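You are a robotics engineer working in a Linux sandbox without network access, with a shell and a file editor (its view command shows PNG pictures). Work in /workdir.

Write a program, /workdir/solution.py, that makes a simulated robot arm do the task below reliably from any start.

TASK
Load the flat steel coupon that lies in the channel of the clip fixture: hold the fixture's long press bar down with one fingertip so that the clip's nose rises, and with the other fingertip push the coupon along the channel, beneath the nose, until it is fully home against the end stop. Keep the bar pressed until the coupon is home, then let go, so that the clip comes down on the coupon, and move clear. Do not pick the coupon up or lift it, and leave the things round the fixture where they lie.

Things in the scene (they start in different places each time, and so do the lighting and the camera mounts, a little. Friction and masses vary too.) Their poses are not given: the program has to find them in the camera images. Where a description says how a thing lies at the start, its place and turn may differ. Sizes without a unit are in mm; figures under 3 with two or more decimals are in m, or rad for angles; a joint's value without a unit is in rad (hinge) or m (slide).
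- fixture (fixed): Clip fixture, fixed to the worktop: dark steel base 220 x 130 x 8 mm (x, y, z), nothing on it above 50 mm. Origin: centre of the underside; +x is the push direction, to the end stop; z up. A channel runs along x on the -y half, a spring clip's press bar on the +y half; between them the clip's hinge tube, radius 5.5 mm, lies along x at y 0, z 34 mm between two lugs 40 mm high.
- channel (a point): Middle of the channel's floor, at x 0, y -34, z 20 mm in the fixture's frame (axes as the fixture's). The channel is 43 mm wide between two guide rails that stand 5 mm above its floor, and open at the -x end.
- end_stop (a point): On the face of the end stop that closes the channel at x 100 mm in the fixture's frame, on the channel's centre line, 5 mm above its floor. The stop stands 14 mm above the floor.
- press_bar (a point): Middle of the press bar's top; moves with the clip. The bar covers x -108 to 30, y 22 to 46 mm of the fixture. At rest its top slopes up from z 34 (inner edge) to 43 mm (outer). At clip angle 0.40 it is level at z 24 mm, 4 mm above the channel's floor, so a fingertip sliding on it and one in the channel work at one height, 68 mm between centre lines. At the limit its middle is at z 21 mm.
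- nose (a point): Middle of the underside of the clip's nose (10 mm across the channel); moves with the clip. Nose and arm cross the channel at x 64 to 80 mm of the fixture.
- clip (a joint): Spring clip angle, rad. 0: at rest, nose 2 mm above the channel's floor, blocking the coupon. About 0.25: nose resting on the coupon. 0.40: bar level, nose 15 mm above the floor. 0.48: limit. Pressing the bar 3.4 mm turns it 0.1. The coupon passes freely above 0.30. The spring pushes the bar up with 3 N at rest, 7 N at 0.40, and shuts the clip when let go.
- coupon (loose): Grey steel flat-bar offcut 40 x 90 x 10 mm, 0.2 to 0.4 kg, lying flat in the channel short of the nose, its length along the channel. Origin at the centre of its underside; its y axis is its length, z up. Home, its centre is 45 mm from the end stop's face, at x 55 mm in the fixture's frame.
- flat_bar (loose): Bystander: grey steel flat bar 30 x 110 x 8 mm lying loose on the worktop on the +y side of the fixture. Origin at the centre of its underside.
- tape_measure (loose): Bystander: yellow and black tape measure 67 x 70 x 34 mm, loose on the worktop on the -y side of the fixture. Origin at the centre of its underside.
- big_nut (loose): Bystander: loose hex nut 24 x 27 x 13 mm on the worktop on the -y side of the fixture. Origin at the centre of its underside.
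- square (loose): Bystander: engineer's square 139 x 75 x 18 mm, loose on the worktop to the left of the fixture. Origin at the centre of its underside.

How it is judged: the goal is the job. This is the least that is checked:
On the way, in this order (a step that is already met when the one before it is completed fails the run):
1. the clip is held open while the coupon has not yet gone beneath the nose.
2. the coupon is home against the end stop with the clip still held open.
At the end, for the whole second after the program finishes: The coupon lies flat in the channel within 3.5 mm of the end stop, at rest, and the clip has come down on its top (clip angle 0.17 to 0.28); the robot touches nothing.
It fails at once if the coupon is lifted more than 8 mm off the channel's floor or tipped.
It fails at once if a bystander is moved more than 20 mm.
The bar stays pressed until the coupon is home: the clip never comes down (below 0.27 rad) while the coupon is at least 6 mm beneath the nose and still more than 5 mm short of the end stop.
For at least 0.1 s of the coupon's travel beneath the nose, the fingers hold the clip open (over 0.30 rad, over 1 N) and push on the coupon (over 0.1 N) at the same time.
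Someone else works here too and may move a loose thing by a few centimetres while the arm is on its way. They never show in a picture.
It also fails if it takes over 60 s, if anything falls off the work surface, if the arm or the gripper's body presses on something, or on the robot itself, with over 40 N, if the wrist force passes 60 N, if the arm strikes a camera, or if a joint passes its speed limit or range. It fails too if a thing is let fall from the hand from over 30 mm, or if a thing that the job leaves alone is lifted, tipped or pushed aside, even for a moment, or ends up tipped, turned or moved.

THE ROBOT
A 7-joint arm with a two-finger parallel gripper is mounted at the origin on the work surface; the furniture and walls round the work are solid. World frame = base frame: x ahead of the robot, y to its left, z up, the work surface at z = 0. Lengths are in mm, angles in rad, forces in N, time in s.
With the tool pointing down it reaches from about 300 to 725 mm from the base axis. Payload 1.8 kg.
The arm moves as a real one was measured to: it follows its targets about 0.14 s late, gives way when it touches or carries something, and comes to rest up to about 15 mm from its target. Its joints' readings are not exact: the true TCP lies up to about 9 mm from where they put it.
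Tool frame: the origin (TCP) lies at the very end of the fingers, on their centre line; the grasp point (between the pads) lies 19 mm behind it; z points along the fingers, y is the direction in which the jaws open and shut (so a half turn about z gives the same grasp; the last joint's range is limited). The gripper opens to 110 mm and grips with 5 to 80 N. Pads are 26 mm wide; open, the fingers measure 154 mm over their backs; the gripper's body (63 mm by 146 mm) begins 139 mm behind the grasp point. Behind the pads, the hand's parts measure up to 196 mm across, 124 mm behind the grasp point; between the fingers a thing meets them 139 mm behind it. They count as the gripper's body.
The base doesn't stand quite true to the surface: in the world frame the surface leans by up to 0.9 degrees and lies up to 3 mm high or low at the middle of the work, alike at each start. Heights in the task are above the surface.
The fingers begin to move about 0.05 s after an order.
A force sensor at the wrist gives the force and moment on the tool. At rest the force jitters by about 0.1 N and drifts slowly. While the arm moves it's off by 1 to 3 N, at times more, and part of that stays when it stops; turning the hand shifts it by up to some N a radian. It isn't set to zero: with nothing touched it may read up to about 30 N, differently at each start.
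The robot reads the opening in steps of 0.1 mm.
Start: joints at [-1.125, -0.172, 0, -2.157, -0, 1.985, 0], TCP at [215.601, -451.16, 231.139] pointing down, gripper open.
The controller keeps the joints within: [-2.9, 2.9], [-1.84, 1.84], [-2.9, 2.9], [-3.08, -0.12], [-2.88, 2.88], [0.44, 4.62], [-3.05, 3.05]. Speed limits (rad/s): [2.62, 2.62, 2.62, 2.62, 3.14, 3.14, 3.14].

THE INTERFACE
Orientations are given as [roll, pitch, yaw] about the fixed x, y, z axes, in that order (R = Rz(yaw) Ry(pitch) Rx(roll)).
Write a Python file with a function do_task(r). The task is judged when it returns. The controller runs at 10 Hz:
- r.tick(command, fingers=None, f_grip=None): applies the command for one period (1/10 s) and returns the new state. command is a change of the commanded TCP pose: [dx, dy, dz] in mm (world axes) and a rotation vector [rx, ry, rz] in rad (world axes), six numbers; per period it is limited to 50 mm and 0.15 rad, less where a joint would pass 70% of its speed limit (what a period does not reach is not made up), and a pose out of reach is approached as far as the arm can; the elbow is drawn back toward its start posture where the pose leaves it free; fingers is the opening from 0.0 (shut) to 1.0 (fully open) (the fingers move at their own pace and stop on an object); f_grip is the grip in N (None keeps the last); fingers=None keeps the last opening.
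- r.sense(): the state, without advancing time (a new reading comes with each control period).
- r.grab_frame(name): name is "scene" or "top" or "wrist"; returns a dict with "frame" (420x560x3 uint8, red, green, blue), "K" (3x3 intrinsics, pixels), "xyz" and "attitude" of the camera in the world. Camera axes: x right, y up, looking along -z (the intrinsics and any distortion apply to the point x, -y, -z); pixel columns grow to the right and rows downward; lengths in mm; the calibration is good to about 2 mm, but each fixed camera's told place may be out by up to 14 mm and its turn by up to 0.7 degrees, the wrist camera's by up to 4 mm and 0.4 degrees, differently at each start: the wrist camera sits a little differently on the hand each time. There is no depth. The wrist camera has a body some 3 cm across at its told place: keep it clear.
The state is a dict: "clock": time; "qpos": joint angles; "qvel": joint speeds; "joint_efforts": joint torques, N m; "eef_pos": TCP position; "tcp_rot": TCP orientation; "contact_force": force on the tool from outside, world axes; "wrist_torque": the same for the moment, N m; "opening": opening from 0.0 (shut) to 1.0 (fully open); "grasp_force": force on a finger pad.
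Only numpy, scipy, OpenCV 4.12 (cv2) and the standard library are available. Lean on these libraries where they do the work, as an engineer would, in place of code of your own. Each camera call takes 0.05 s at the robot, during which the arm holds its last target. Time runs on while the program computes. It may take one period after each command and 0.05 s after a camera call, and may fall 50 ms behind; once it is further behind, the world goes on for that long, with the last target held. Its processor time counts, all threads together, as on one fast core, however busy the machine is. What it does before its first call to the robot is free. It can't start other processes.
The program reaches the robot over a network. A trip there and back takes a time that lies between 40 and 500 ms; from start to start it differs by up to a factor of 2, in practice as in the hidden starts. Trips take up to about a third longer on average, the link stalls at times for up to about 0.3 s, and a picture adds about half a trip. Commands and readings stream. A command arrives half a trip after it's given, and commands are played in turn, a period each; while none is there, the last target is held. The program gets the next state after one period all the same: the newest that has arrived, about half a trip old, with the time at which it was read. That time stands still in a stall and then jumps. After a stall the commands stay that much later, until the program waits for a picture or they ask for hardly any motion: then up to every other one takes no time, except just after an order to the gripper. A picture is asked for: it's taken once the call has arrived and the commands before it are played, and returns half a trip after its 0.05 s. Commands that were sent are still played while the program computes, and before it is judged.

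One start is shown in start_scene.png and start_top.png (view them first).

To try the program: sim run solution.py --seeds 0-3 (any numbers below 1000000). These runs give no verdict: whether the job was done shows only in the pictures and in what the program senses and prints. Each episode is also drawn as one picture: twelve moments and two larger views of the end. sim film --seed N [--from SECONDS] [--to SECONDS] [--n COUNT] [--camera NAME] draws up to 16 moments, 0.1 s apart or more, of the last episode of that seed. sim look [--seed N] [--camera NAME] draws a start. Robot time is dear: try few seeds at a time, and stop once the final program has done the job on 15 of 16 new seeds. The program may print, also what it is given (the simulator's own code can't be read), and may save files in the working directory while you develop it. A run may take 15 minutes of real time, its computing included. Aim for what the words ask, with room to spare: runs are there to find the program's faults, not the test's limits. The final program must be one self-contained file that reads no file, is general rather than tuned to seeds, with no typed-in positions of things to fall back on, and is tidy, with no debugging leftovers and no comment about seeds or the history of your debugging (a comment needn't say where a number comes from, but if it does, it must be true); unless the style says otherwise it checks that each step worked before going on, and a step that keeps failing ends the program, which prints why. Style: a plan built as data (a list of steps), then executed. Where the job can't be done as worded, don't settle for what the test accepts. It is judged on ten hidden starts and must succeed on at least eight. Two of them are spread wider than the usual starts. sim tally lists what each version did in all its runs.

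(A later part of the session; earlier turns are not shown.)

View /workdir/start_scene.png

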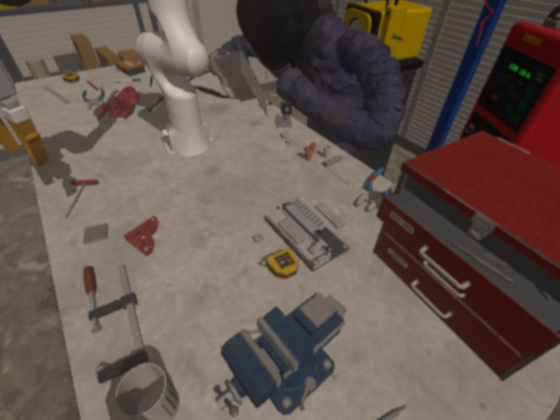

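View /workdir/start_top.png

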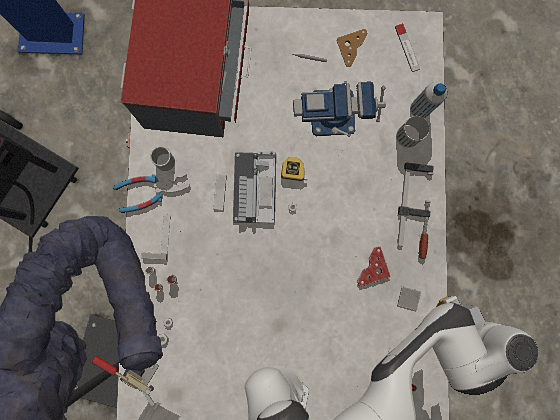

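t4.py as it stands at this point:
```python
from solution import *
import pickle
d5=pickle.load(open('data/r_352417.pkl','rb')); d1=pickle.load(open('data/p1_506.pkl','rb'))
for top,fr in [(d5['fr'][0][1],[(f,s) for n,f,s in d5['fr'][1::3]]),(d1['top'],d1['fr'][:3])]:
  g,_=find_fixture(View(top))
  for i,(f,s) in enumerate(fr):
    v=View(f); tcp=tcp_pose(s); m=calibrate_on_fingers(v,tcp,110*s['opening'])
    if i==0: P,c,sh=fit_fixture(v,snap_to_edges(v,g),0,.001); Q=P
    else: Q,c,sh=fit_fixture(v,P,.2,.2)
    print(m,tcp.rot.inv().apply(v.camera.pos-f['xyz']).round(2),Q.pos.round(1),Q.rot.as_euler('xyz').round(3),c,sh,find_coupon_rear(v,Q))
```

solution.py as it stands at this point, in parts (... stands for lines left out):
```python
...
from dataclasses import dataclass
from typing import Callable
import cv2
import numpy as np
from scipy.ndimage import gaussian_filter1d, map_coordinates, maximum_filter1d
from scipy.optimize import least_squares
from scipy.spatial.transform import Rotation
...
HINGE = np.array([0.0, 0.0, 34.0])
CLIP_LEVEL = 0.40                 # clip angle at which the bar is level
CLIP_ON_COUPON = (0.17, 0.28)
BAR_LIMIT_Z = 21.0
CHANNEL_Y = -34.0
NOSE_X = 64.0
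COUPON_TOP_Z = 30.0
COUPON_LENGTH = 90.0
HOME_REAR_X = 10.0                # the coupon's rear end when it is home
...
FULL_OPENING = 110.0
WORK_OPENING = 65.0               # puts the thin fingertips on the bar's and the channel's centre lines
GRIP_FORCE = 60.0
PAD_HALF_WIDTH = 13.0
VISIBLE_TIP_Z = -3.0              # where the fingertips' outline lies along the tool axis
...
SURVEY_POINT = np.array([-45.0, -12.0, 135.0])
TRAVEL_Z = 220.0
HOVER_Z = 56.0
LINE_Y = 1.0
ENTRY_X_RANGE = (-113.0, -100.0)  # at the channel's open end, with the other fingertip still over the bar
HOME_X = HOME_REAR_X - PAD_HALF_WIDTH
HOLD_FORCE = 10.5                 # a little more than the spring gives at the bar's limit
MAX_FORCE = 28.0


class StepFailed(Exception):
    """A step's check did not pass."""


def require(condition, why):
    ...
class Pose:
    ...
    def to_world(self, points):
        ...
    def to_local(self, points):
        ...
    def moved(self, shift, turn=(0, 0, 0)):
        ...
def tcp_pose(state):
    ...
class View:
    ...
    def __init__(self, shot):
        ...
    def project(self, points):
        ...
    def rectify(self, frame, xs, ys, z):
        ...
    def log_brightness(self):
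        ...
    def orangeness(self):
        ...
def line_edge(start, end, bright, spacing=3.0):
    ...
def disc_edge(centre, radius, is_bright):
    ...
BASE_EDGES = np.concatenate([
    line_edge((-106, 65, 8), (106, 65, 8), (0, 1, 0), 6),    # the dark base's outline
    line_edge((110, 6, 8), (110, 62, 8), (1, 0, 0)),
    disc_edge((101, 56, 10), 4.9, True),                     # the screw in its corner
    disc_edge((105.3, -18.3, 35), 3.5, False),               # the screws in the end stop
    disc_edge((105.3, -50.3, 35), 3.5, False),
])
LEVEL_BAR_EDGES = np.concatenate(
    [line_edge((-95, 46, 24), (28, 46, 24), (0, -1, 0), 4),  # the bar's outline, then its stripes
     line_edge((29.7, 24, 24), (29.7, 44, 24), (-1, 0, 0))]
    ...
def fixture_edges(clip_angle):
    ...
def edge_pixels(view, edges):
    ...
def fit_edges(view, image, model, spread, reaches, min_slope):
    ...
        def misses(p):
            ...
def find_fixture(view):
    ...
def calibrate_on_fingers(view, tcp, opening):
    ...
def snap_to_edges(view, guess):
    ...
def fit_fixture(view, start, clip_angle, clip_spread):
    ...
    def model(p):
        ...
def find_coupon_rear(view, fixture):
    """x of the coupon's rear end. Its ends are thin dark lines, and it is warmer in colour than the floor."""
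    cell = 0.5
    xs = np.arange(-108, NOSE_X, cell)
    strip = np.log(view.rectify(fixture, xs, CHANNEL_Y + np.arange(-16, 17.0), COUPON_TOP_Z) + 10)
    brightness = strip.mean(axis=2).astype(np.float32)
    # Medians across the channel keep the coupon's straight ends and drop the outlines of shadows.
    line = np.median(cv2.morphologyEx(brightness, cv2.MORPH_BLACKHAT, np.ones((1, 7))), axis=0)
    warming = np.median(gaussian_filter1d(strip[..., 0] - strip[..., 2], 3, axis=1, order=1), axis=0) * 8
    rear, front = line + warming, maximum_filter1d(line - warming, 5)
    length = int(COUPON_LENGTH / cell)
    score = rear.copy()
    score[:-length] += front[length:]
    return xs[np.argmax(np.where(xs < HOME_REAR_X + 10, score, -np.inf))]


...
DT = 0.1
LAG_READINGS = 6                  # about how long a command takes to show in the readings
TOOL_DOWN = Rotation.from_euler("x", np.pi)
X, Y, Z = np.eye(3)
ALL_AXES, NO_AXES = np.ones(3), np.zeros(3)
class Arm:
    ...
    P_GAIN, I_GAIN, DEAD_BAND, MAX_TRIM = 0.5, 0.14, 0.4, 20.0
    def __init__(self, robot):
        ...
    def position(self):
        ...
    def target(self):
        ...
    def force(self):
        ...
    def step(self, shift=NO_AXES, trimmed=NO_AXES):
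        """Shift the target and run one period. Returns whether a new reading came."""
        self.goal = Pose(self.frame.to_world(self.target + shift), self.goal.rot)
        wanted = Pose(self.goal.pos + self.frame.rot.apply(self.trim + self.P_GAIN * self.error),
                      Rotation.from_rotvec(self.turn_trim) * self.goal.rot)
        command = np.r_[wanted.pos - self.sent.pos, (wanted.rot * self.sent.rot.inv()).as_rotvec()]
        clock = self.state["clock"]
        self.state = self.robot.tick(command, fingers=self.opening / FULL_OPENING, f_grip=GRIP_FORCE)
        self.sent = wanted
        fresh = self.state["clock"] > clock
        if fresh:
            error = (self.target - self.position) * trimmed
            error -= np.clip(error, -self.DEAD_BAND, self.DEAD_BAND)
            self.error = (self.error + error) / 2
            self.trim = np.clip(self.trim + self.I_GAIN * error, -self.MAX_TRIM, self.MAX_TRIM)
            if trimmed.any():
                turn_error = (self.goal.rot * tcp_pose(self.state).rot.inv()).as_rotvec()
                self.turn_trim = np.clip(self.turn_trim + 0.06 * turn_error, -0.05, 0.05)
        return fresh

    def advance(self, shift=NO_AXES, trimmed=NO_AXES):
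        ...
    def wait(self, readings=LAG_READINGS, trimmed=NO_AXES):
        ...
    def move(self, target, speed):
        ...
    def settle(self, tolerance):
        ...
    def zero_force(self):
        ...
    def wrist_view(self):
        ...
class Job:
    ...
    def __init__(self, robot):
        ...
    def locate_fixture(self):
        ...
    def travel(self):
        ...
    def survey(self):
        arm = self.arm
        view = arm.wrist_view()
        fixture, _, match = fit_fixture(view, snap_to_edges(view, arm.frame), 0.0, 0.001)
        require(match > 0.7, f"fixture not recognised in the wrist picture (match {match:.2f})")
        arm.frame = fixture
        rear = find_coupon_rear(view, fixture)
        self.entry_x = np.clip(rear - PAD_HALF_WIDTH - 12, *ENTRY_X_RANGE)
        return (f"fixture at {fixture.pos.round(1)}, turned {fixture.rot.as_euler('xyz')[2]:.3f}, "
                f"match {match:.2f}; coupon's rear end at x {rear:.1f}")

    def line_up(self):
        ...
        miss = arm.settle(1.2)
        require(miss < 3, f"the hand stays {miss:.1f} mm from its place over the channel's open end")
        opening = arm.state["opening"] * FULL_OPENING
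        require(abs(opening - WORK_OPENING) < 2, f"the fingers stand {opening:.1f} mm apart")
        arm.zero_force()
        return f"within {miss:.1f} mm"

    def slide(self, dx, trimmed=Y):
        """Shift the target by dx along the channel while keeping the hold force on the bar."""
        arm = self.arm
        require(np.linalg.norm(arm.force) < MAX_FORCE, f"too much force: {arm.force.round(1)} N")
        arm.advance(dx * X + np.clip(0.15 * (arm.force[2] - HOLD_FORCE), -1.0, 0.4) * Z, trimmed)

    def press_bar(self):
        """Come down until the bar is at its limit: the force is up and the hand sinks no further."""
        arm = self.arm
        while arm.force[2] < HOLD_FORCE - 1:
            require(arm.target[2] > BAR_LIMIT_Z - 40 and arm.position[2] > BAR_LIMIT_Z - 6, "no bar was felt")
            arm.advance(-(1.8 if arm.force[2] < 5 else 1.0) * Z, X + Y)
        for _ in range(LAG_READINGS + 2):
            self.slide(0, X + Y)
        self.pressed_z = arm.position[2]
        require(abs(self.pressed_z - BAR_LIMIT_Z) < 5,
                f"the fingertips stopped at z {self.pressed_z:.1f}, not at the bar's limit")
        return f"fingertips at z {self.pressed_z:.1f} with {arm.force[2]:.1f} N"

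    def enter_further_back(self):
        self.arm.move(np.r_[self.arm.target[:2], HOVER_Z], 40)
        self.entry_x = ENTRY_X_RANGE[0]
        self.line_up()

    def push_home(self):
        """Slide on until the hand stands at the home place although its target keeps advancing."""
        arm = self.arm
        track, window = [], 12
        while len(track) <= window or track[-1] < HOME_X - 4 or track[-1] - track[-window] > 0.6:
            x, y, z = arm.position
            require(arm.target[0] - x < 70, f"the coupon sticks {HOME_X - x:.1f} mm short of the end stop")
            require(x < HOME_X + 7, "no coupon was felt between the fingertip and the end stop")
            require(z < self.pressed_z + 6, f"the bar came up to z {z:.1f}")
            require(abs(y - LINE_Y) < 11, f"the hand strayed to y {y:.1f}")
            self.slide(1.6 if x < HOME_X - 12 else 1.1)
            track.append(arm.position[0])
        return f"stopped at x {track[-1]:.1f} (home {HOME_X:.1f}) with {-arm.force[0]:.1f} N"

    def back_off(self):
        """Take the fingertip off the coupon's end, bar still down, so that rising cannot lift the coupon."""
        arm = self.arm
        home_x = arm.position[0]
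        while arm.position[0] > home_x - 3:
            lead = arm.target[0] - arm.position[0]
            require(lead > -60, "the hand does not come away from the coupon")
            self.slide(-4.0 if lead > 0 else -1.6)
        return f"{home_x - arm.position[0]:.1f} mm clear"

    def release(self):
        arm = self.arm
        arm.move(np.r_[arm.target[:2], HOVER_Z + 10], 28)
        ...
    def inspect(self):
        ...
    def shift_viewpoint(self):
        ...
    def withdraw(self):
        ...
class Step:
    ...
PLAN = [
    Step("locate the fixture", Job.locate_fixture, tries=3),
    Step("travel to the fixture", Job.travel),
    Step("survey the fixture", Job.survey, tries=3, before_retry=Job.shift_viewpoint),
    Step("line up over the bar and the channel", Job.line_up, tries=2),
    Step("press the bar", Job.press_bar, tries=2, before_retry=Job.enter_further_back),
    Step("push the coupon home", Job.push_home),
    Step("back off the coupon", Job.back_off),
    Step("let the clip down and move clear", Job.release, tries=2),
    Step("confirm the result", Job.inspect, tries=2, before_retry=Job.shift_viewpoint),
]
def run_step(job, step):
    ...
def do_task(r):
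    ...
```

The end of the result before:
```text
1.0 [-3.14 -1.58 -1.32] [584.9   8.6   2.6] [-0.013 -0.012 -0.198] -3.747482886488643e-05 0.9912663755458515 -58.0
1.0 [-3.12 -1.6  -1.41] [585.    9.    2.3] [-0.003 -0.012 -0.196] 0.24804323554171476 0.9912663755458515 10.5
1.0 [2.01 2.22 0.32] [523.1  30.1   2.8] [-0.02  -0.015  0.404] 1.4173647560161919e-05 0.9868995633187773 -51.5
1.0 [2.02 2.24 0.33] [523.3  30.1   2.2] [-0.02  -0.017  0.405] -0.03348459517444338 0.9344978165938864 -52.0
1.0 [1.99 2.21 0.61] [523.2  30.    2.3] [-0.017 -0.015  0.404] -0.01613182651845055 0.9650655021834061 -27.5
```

```bash
cd /workdir; cat >> t4.py <<'E'
xs=np.arange(-108,64,.5)
a=v.rectify(Q,xs,-34+np.arange(-16,17.),30)
cv2.imwrite('/tmp/a.png',cv2.resize(a[...,::-1],None,fx=4,fy=8))
E
python t4.py >/dev/null; cat solution.py rec.py > run.py; sim run run.py --seeds 1-2
```

View /tmp/a.png

```text
seed 1: ran (35.11 s, 0.25 s of it while the program computed)
  peaks (forces smoothed over 0.04 s; joint_speed as a share of its limit): {'wrist_N': 21.75, 'joint_speed': 0.19}
  printed:
    locate the fixture: near [505.  50.], match 0.92
    travel to the fixture: above the fixture
    survey the fixture: fixture at [523.1  29.7   3.1], turned 0.404, match 0.99; coupon's rear end at x -27.5
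    line up over the bar and the channel: within 0.8 mm
    press the bar: fingertips at z 20.2 with 11.8 N
    push the coupon home: stopped at x -0.1 (home -3.0) with 17.4 N
    back off the coupon: 3.3 mm clear
    let the clip down and move clear: clear of the fixture
    confirm the result: try 1 of 2 failed: the coupon is seen 37.0 mm short of the end stop
    confirm the result: clip at 0.24 rad, coupon 0.0 mm from the end stop
    The coupon is loaded.
    data/r_371656.pkl
seed 2: ran (34.78 s, 0.29 s of it while the program computed)
  peaks (forces smoothed over 0.04 s; joint_speed as a share of its limit): {'wrist_N': 23.14, 'joint_speed': 0.14}
  printed:
    locate the fixture: near [ 607. -127.], match 0.85
    travel to the fixture: above the fixture
    survey the fixture: fixture at [ 603.3 -128.4    2.2], turned -0.373, match 0.99; coupon's rear end at x -43.5
    line up over the bar and the channel: within 1.1 mm
    press the bar: fingertips at z 20.8 with 11.8 N
    push the coupon home: stopped at x 0.5 (home -3.0) with 19.0 N
    back off the coupon: 3.0 mm clear
    let the clip down and move clear: clear of the fixture
    confirm the result: clip at 0.23 rad, coupon -1.0 mm from the end stop
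    The coupon is loaded.
    data/r_364938.pkl
seed 1 drawn, picture: /workdir/pics/film_5_1.png
seed 2 drawn, picture: /workdir/pics/film_5_2.png
2 run
[ WARN:0@0.890] global loadsave.cpp:1063 imwrite_ Unsupported depth image for selected encoder is fallbacked to CV_8U.
```

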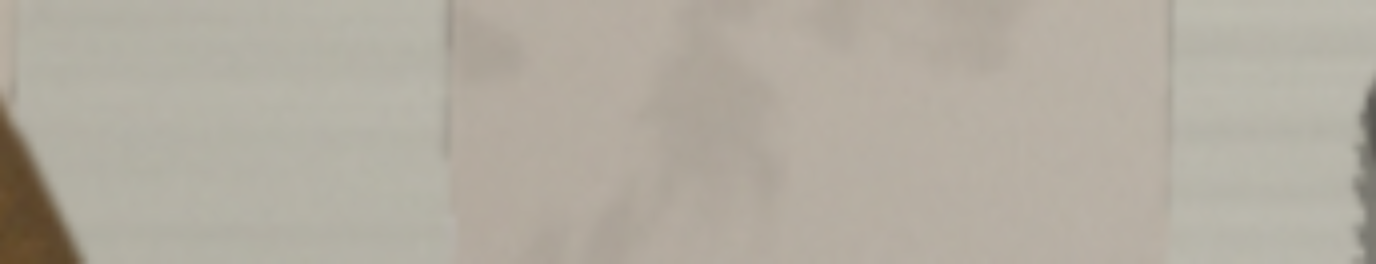

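```bash
cd /workdir; cat > an.py <<'E'
from solution import *
import pickle,sys
np.set_printoptions(precision=1,suppress=True,linewidth=150)
def load(n):
    d=pickle.load(open(n,'rb')); g,_=find_fixture(View(d['fr'][0][1])); vs=[]
    for n,f,s in d['fr'][1:]:
        v=View(f); calibrate_on_fingers(v,tcp_pose(s),110*s['opening']); vs.append(v)
    P,_,_=fit_fixture(vs[0],snap_to_edges(vs[0],g),0,.001)
    t=np.array([s['clock'] for c,s in d['log']]); p=P.to_local([s['eef_pos'] for c,s in d['log']])
    F=np.array([s['contact_force'] for c,s in d['log']]); i=np.argmax(p[:,2]<50); F=P.rot.inv().apply(F-F[i-10:i-4].mean(0))
    e=np.array([(P.rot.inv()*tcp_pose(s).rot*TOOL_DOWN).as_rotvec() for c,s in d['log']])
    return d,vs,P,t,p,F,e
if __name__=='__main__':
  rows=[]
  for n in sys.argv[1:]:
    d,vs,P,t,p,F,e=load(n)
    im=np.full((420,1500,3),255,np.uint8)
    def pl(y,col,lab,k):
        cv2.polylines(im,[np.c_[(t-7)*55,300-y*8].astype(np.int32)],False,col,1,cv2.LINE_AA); cv2.putText(im,lab,(1380,20+k*16),0,.45,col)
    for y in range(-15,36,5): cv2.line(im,(0,300-y*8),(1370,300-y*8),(225,225,225)); cv2.putText(im,str(y),(0,300-y*8),0,.4,(0,0,0))
    for k,(y,c,l) in enumerate([(p[:,0]/10,(0,0,0),'x/10'),(p[:,1],(0,160,0),'y'),(p[:,2],(255,0,0),'z'),(-F[:,0],(0,0,255),'-Fx'),(F[:,2],(200,0,200),'Fz'),(F[:,1],(0,200,200),'Fy'),(e[:,1]*300,(150,150,150),'pitch*300')]): pl(y,c,l,k)
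    cv2.putText(im,n,(600,15),0,.5,(0,0,0)); rows.append(im)
    m=(p[:,2]<27); k=m&(p[:,0]>-95)&(np.arange(len(t))<=np.argmax(np.where(m,p[:,0],-999)))
    print(n,'y %.1f..%.1f z %.1f..%.1f Fzmin %.1f xmax %.1f'%(p[m,1].min(),p[m,1].max(),p[k,2].min(),p[k,2].max(),F[k,2].min(),p[m,0].max()),'rear',[find_coupon_rear(v,P) for v in vs])
  cv2.imwrite('/tmp/a.png',np.vstack(rows[:4]))
E
python an.py data/r_371656.pkl data/r_364938.pkl; sim film --seed 2 --from 12 --to 32 --n 12 --camera wrist
```

View /tmp/a.png

```text
data/r_371656.pkl y -1.4..4.1 z 19.9..20.4 Fzmin 9.7 xmax -0.0 rear [np.float64(-27.5), np.float64(-27.5), np.float64(10.0)]
data/r_364938.pkl y -0.9..4.0 z 20.7..21.2 Fzmin 9.5 xmax 0.7 rear [np.float64(-43.5), np.float64(11.0)]
picture: /workdir/pics/part_0_2.png
```

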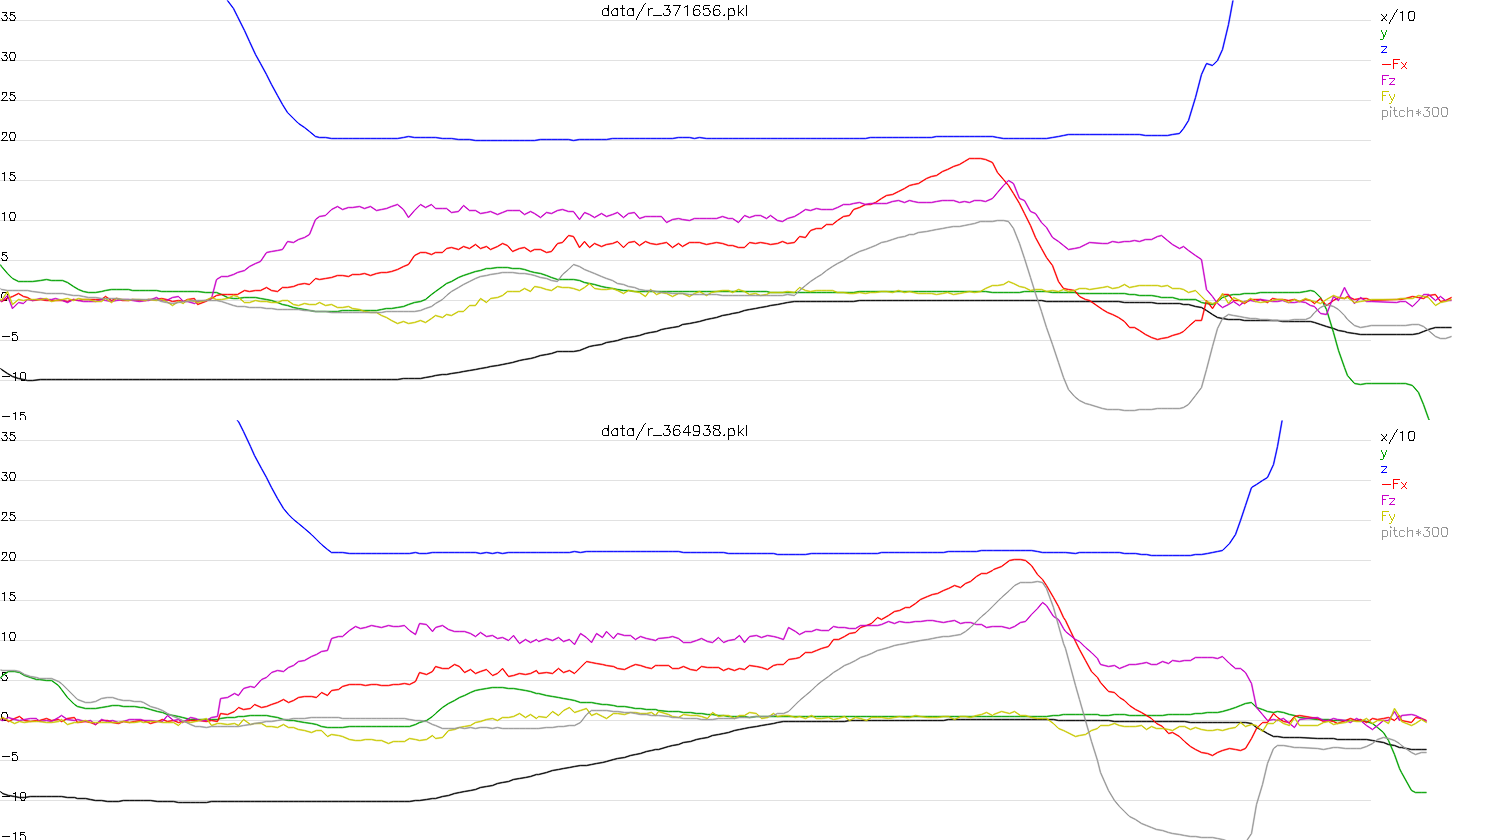

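View /workdir/pics/part_0_2.png

```bash
cd /workdir; python - <<'E'
s=open('solution.py').read()
a=s.index('    def push_home'); b=s.index('    def back_off')
s=s[:a]+'''    def push_home(self):
        """Slide on until the hand stands at the home place and the push has risen above the sliding force."""
        arm = self.arm
        places, pushes = [], []

        def at_end_stop():
            return (len(places) > LAG_READINGS and places[-1] > HOME_X - 3
                    and places[-1] - places[-LAG_READINGS] < 1.2
                    and min(pushes[-2:]) > np.median(pushes) + SEATING_FORCE)

        while not at_end_stop():
            x, y, z = arm.position
            require(arm.target[0] - x < 70, f"the coupon sticks {HOME_X - x:.1f} mm short of the end stop")
            require(x < HOME_X + 10, "no coupon was felt between the fingertip and the end stop")
            require(z < self.pressed_z + 6, f"the bar came up to z {z:.1f}")
            require(abs(y - LINE_Y) < 11, f"the hand strayed to y {y:.1f}")
            self.slide(1.6 if x < HOME_X - 12 else 1.1)
            places.append(arm.position[0])
            pushes.append(-arm.force[0])
        return f"stopped at x {places[-1]:.1f} with {pushes[-1]:.1f} N, after sliding with {np.median(pushes):.1f} N"

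'''+s[b:]
s=s.replace("MAX_FORCE = 28.0","SEATING_FORCE = 4.0               # push on the end stop, over and above the sliding force\nMAX_FORCE = 32.0")
s=s.replace("0.06 * turn_error, -0.05, 0.05","0.06 * turn_error, -0.03, 0.03")
s=s.replace("xs = np.arange(-108, NOSE_X, cell)","xs = np.arange(-102, NOSE_X - 10, cell)")
s=s.replace("    rear, front = line + warming,","    line = np.minimum(line, 0.08)\n    rear, front = line + warming,")
open('solution.py','w').write(s)
E
python t4.py; python an.py data/r_371656.pkl data/r_364938.pkl;cat solution.py rec.py > run.py; sim run run.py --seeds 3-4; sim run run.py --seeds 6-7
```

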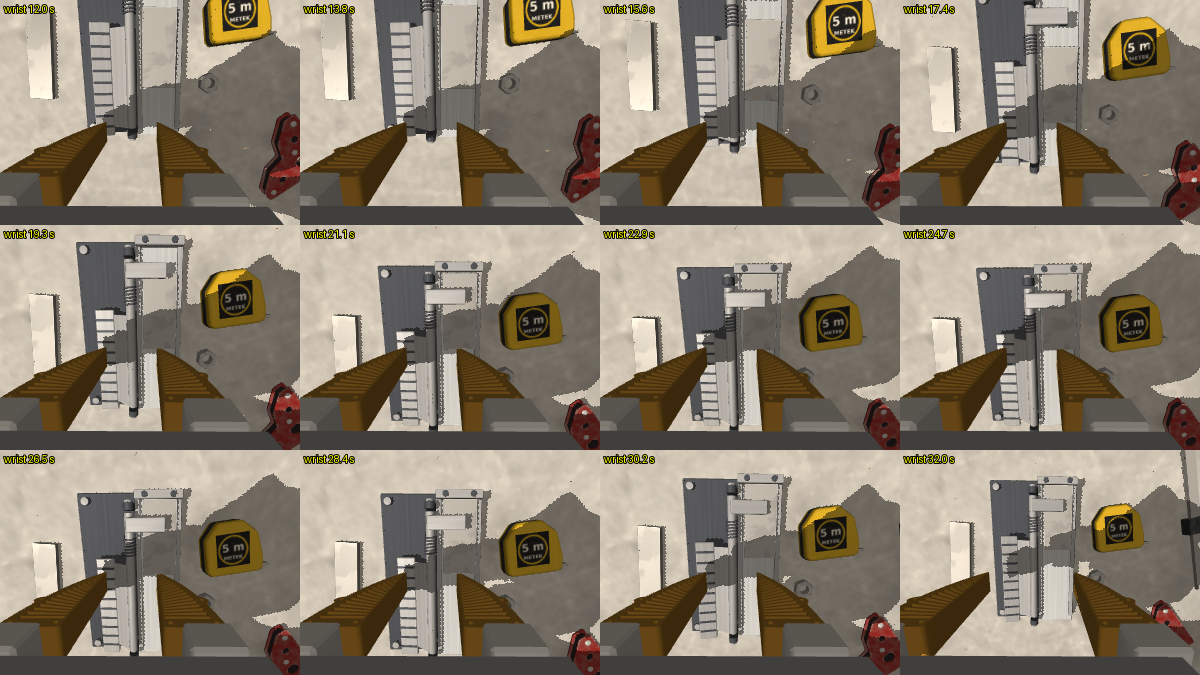

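```text
1.0 [-3.14 -1.58 -1.32] [584.9   8.6   2.6] [-0.013 -0.012 -0.198] -3.747482886488643e-05 0.9912663755458515 -58.0
1.0 [-3.12 -1.6  -1.41] [585.    9.    2.3] [-0.003 -0.012 -0.196] 0.24804323554171476 0.9912663755458515 10.0
1.0 [2.01 2.22 0.32] [523.1  30.1   2.8] [-0.02  -0.015  0.404] 1.4173647560161919e-05 0.9868995633187773 -51.5
1.0 [2.02 2.24 0.33] [523.3  30.1   2.2] [-0.02  -0.017  0.405] -0.03348459517444338 0.9344978165938864 -52.0
1.0 [1.99 2.21 0.61] [523.2  30.    2.3] [-0.017 -0.015  0.404] -0.01613182651845055 0.9650655021834061 -52.0
data/r_371656.pkl y -1.4..4.1 z 19.9..20.4 Fzmin 9.7 xmax -0.0 rear [np.float64(-51.5), np.float64(10.0), np.float64(10.0)]
data/r_364938.pkl y -0.9..4.0 z 20.7..21.2 Fzmin 9.5 xmax 0.7 rear [np.float64(-43.5), np.float64(11.0)]
seed 3: ran (31.39 s, 0.27 s of it while the program computed)
  peaks (forces smoothed over 0.04 s; joint_speed as a share of its limit): {'wrist_N': 17.86, 'joint_speed': 0.15}
  printed:
    locate the fixture: near [ 506. -160.], match 0.91
    travel to the fixture: above the fixture
    survey the fixture: fixture at [ 512.5 -146.     0.8], turned 0.072, match 0.98; coupon's rear end at x -56.5
    line up over the bar and the channel: within 1.1 mm
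    press the bar: fingertips at z 20.9 with 11.3 N
    push the coupon home: stopped at x -0.9 with 11.1 N, after sliding with 6.7 N
    back off the coupon: 3.0 mm clear
    let the clip down and move clear: clear of the fixture
    confirm the result: clip at 0.24 rad, coupon -1.0 mm from the end stop
    The coupon is loaded.
    data/r_379258.pkl
seed 4: ran (31.54 s, 0.26 s of it while the program computed)
  peaks (forces smoothed over 0.04 s; joint_speed as a share of its limit): {'wrist_N': 17.75, 'joint_speed': 0.15}
  printed:
    locate the fixture: near [594.  50.], match 0.91
    travel to the fixture: above the fixture
    survey the fixture: fixture at [616.9  49.9   2.9], turned -0.375, match 0.98; coupon's rear end at x -44.5
    line up over the bar and the channel: within 0.6 mm
    press the bar: fingertips at z 20.9 with 11.4 N
    push the coupon home: stopped at x -1.9 with 10.8 N, after sliding with 6.2 N
    back off the coupon: 3.1 mm clear
    let the clip down and move clear: clear of the fixture
    confirm the result: clip at 0.25 rad, coupon -1.0 mm from the end stop
    The coupon is loaded.
    data/r_375487.pkl
seed 3 drawn, picture: /workdir/pics/film_7_3.png
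seed 4 drawn, picture: /workdir/pics/film_7_4.png
2 run
seed 6: ran (33.98 s, 0.26 s of it while the program computed)
  peaks (forces smoothed over 0.04 s; joint_speed as a share of its limit): {'wrist_N': 18.79, 'joint_speed': 0.15}
  printed:
    locate the fixture: near [595. -73.], match 0.90
    travel to the fixture: above the fixture
    survey the fixture: fixture at [599.6 -66.2   1.8], turned -0.112, match 0.99; coupon's rear end at x -35.0
    line up over the bar and the channel: within 0.7 mm
    press the bar: fingertips at z 20.7 with 12.2 N
    push the coupon home: stopped at x -1.2 with 10.8 N, after sliding with 6.1 N
    back off the coupon: 3.1 mm clear
    let the clip down and move clear: clear of the fixture
    confirm the result: clip at 0.24 rad, coupon 0.0 mm from the end stop
    The coupon is loaded.
    data/r_356659.pkl
seed 7: ran (35.2 s, 0.28 s of it while the program computed)
  peaks (forces smoothed over 0.04 s; joint_speed as a share of its limit): {'wrist_N': 18.83, 'joint_speed': 0.15}
  printed:
    locate the fixture: near [586.  38.], match 0.92
    travel to the fixture: above the fixture
    survey the fixture: fixture at [584.5  39.7   3. ], turned -0.245, match 0.99; coupon's rear end at x -52.5
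    line up over the bar and the channel: within 0.5 mm
    press the bar: fingertips at z 20.1 with 14.7 N
    push the coupon home: stopped at x -1.5 with 11.0 N, after sliding with 6.3 N
    back off the coupon: 3.4 mm clear
    let the clip down and move clear: clear of the fixture
    confirm the result: clip at 0.24 rad, coupon -0.5 mm from the end stop
    The coupon is loaded.
    data/r_370965.pkl
seed 6 drawn, picture: /workdir/pics/film_9_6.png
seed 7 drawn, picture: /workdir/pics/film_9_7.png
2 run
[ WARN:0@0.819] global loadsave.cpp:1063 imwrite_ Unsupported depth image for selected encoder is fallbacked to CV_8U.
```

```bash
cd /workdir; python an.py data/r_379258.pkl data/r_375487.pkl data/r_356659.pkl data/r_370965.pkl; python -c "
import cv2,numpy as np
I=[cv2.imread('pics/'+n+'.png')[675:] for n in ['film_7_3','film_7_4','film_9_6','film_9_7']]
cv2.imwrite('/tmp/b.png',np.vstack([np.hstack([I[0][:,:600],I[1][:,:600]]),np.hstack([I[2][:,:600],I[3][:,:600]])]))"
```

View /tmp/a.png

View /tmp/b.png

```text
data/r_379258.pkl y -0.9..2.8 z 20.8..21.0 Fzmin 9.6 xmax -0.7 rear [np.float64(-56.5), np.float64(11.0)]
data/r_375487.pkl y 0.1..4.5 z 21.0..21.3 Fzmin 9.8 xmax -1.7 rear [np.float64(-44.5), np.float64(10.5)]
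data/r_356659.pkl y -1.0..3.5 z 20.9..21.3 Fzmin 9.5 xmax -0.9 rear [np.float64(-35.0), np.float64(10.5)]
data/r_370965.pkl y -1.8..7.0 z 20.4..21.3 Fzmin 9.2 xmax -1.0 rear [np.float64(-52.5), np.float64(10.5)]
```

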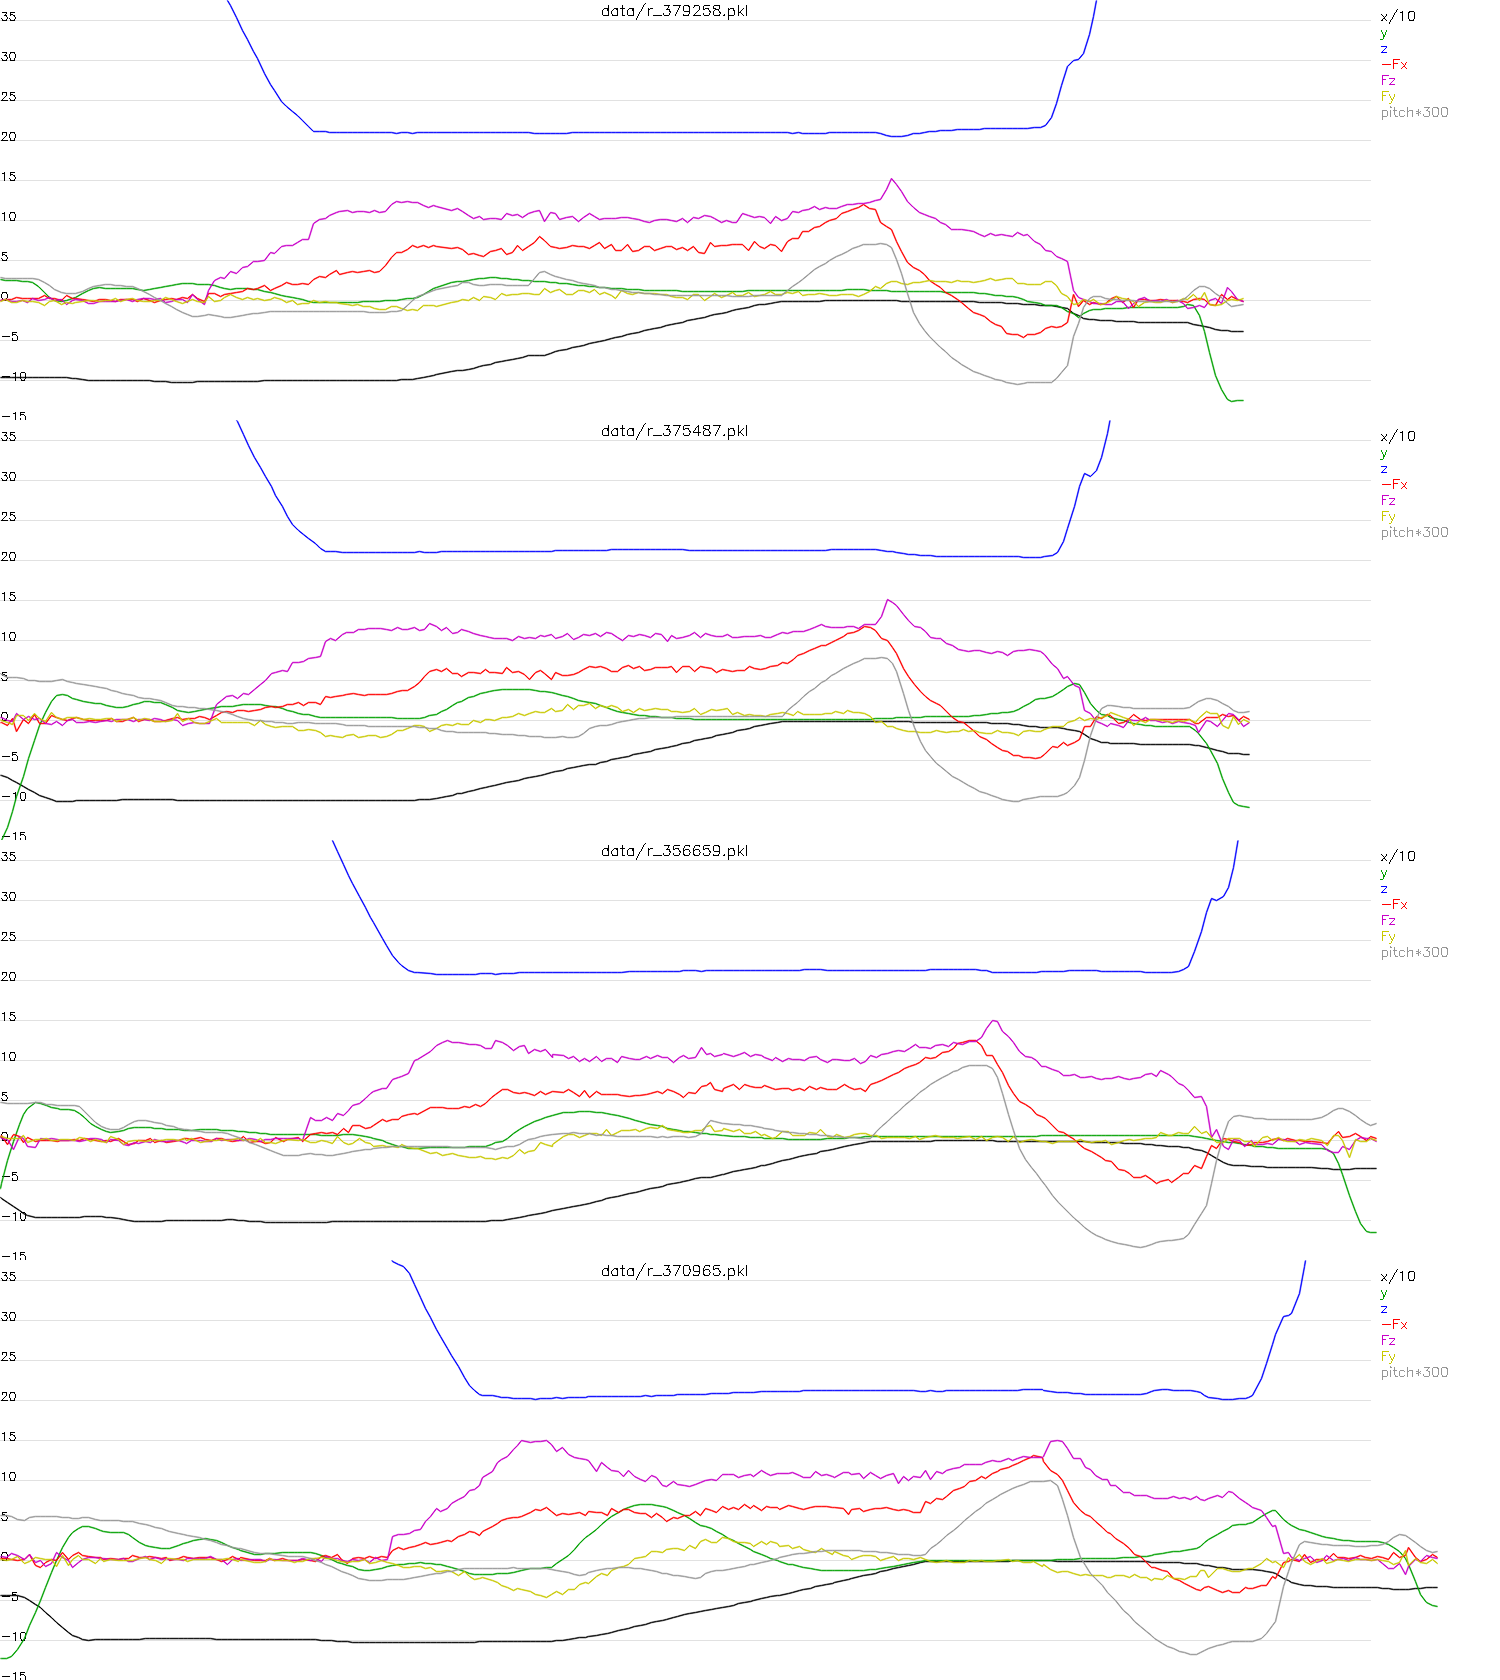

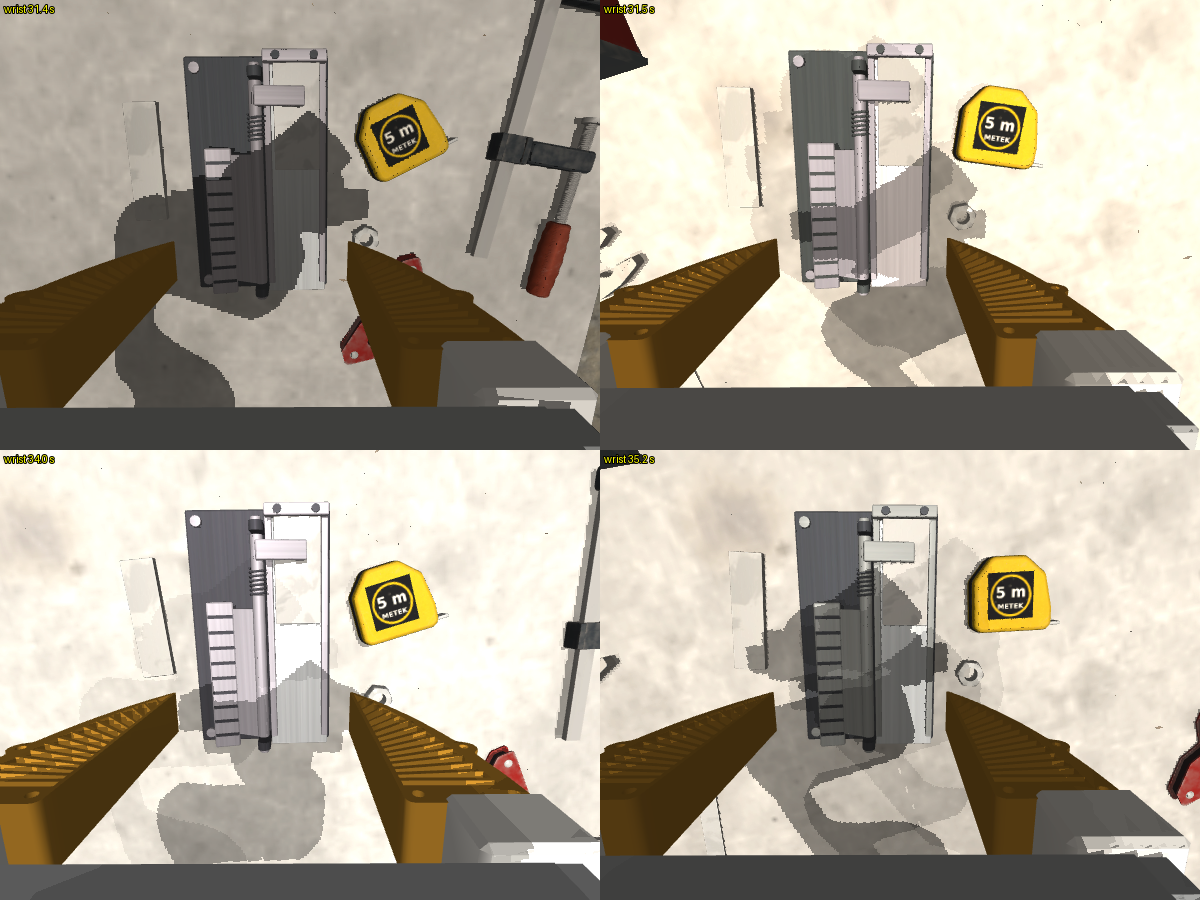

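```bash
cd /workdir; python - <<'E'
s=open('solution.py').read()
s=s.replace('''    def slide(self, dx, trimmed=Y):
        """Shift the target by dx along the channel while keeping the hold force on the bar."""
''','''    def slide(self, dx, trimmed=NO_AXES):
        """Shift the target by dx along the channel while keeping the hold force on the bar.

        Trim only while the hand moves: with the fingertip stuck on the bar the trim would wind up.
        """
''')
s=s.replace('''            arm.advance(-(1.8 if arm.force[2] < 5 else 1.0) * Z, X + Y)
''','''            if arm.force[2] < 5:
                arm.advance(-1.8 * Z, X + Y)
            else:
                arm.advance(-1.0 * Z)
''').replace("self.slide(0, X + Y)","self.slide(0)")
a=s.index('    def push_home'); b=s.index('    def back_off')
s=s[:a]+'''    def push_home(self):
        """Slide on until the hand stands at the home place and the push has risen above the sliding force."""
        arm = self.arm
        path, pushes = [arm.position], [-arm.force[0]]
        while True:
            x, y, z = arm.position
            moving = x - path[-LAG_READINGS:][0][0] > 1.2
            if x > HOME_X - 3 and not moving and min(pushes[-2:]) > np.median(pushes) + SEATING_FORCE:
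                break
            require(arm.target[0] - x < 70, f"the coupon sticks {HOME_X - x:.1f} mm short of the end stop")
            require(x < HOME_X + 10, "no coupon was felt between the fingertip and the end stop")
            require(z < self.pressed_z + 6, f"the bar came up to z {z:.1f}")
            require(abs(y - LINE_Y) < 11, f"the hand strayed to y {y:.1f}")
            self.slide(1.6 if x < HOME_X - 12 else 1.1, Y if moving else NO_AXES)
            path.append(arm.position)
            pushes.append(-arm.force[0])
        path = np.array(path)
        return (f"stopped at x {x:.1f} with {pushes[-1]:.1f} N; on the way z stayed under "
                f"{path[:, 2].max():.1f} and y within {np.abs(path[:, 1] - LINE_Y).max():.1f} mm of the line")

'''+s[b:]
open('solution.py','w').write(s)
E
cat solution.py rec.py > run.py; sim run run.py --seeds 7-8
```

```text
seed 7: ran (35.14 s, 0.28 s of it while the program computed)
  peaks (forces smoothed over 0.04 s; joint_speed as a share of its limit): {'wrist_N': 16.74, 'joint_speed': 0.15}
  printed:
    locate the fixture: near [586.  38.], match 0.92
    travel to the fixture: above the fixture
    survey the fixture: fixture at [584.5  39.7   3. ], turned -0.245, match 0.99; coupon's rear end at x -52.5
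    line up over the bar and the channel: within 0.5 mm
    press the bar: fingertips at z 20.2 with 13.9 N
    push the coupon home: stopped at x -1.4 with 10.5 N; on the way z stayed under 21.2 and y within 3.1 mm of the line
    back off the coupon: 3.2 mm clear
    let the clip down and move clear: clear of the fixture
    confirm the result: clip at 0.25 rad, coupon 0.0 mm from the end stop
    The coupon is loaded.
    data/r_370965.pkl
seed 8: ran (33.84 s, 0.23 s of it while the program computed)
  peaks (forces smoothed over 0.04 s; joint_speed as a share of its limit): {'wrist_N': 16.55, 'joint_speed': 0.19}
  printed:
    locate the fixture: near [531. 138.], match 0.92
    travel to the fixture: above the fixture
    survey the fixture: fixture at [535.8 147.6   4.3], turned 0.255, match 0.98; coupon's rear end at x -38.0
    line up over the bar and the channel: within 0.7 mm
    press the bar: fingertips at z 20.5 with 13.3 N
    push the coupon home: stopped at x -1.3 with 9.8 N; on the way z stayed under 21.0 and y within 2.4 mm of the line
    back off the coupon: 3.1 mm clear
    let the clip down and move clear: clear of the fixture
    confirm the result: clip at 0.24 rad, coupon 0.0 mm from the end stop
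    The coupon is loaded.
    data/r_351112.pkl
seed 7 drawn, picture: /workdir/pics/film_11_7.png
seed 8 drawn, picture: /workdir/pics/film_11_8.png
2 run
```

```bash
cd /workdir; sed -i 's/arm.target\[2\] > BAR_LIMIT_Z - 40/arm.target[2] > BAR_LIMIT_Z - 60/' solution.py; cat > t5.py <<'E'
from an import *
import glob
rng=np.random.default_rng(0)
for n in sorted(glob.glob('data/r_*.pkl')):
    d,vs,P,*_=load(n); _,f,s=d['fr'][1]; worst=0; mm=1; rears=[]; cs=[]
    for k in range(8):
        def alt(f):
            a=f['frame']*rng.uniform(.45,1.25)*rng.uniform(.9,1.1,3); a=cv2.GaussianBlur(a,(0,0),rng.uniform(.2,.9))+rng.normal(0,3,a.shape)
            return dict(f,frame=a.clip(0,255).astype(np.uint8))
        v=View(alt(f)); m0=calibrate_on_fingers(v,tcp_pose(s),110*s['opening'])
        g=P.moved(rng.uniform(-1,1,3)*[35,35,8],[0,0,rng.uniform(-.09,.09)])
        Q,_,m=fit_fixture(v,snap_to_edges(v,g),0,.001); worst=max(worst,np.abs(P.to_local(Q.to_world([-100,0,21]))-[-100,0,21]).max()); mm=min(mm,m,m0); rears.append(find_coupon_rear(v,Q))
        if k<3: g,sc=find_fixture(View(alt(d['fr'][0][1]))); cs.append((round(sc,2),int(np.linalg.norm(g.pos-P.pos))))
    print(n,round(worst,2),round(mm,2),min(rears),max(rears),cs)
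E
python t5.py; awk 'length>112' solution.py
```

```text
data/r_351112.pkl 0.43 0.88 -38.0 -37.5 [(0.93, 11), (0.93, 11), (0.91, 11)]
data/r_352417.pkl 0.81 0.81 -58.0 -58.0 [(0.93, 8), (0.93, 8), (0.94, 12)]
data/r_356659.pkl 13.74 0.66 -36.5 -20.5 [(0.91, 8), (0.91, 8), (0.91, 8)]
data/r_364938.pkl 0.47 0.97 -44.5 -43.5 [(0.85, 4), (0.84, 4), (0.86, 4)]
data/r_370965.pkl 0.28 0.94 -52.5 -51.0 [(0.93, 4), (0.93, 4), (0.93, 4)]
data/r_371656.pkl 13.22 0.68 -52.0 -37.5 [(0.92, 27), (0.92, 27), (0.92, 27)]
data/r_375487.pkl 28.32 0.6 -72.5 -43.5 [(0.92, 23), (0.92, 23), (0.92, 23)]
data/r_379258.pkl 0.23 0.95 -58.0 -55.5 [(0.92, 16), (0.91, 16), (0.91, 15)]
```

```bash
cd /workdir; python - <<'E'
s=open('solution.py').read()
s=s.replace('''        fixture, _, match = fit_fixture(view, snap_to_edges(view, arm.frame), 0.0, 0.001)
        require(match > 0.7,''','''        fixture = arm.frame
        for _ in range(2):    # the second search has the right perspective, so it tells the stripes apart
            fixture = snap_to_edges(view, fixture)
        fixture, _, match = fit_fixture(view, fixture, 0.0, 0.001)
        require(match > 0.78,''')
open('solution.py','w').write(s)
E
sed -i 's/fit_fixture(v,snap_to_edges(v,g)/fit_fixture(v,snap_to_edges(v,snap_to_edges(v,g))/; s/range(8)/range(25)/' t5.py; python t5.py
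```

```text
data/r_351112.pkl 0.41 0.75 -38.5 -37.0 [(0.93, 11), (0.93, 11), (0.91, 11)]
data/r_352417.pkl 14.18 0.66 -72.5 -57.5 [(0.92, 8), (0.93, 8), (0.93, 8)]
data/r_356659.pkl 0.82 0.78 -36.5 -34.0 [(0.91, 8), (0.92, 8), (0.92, 8)]
data/r_364938.pkl 0.39 0.88 -45.0 -43.5 [(0.82, 4), (0.84, 4), (0.85, 4)]
data/r_370965.pkl 0.4 0.88 -54.0 -50.5 [(0.93, 4), (0.93, 4), (0.92, 4)]
data/r_371656.pkl 0.57 0.86 -52.0 -51.0 [(0.93, 23), (0.93, 27), (0.92, 27)]
data/r_375487.pkl 0.57 0.75 -46.0 -43.5 [(0.93, 23), (0.92, 23), (0.91, 23)]
data/r_379258.pkl 0.46 0.94 -58.0 -55.5 [(0.9, 15), (0.92, 15), (0.92, 16)]
```

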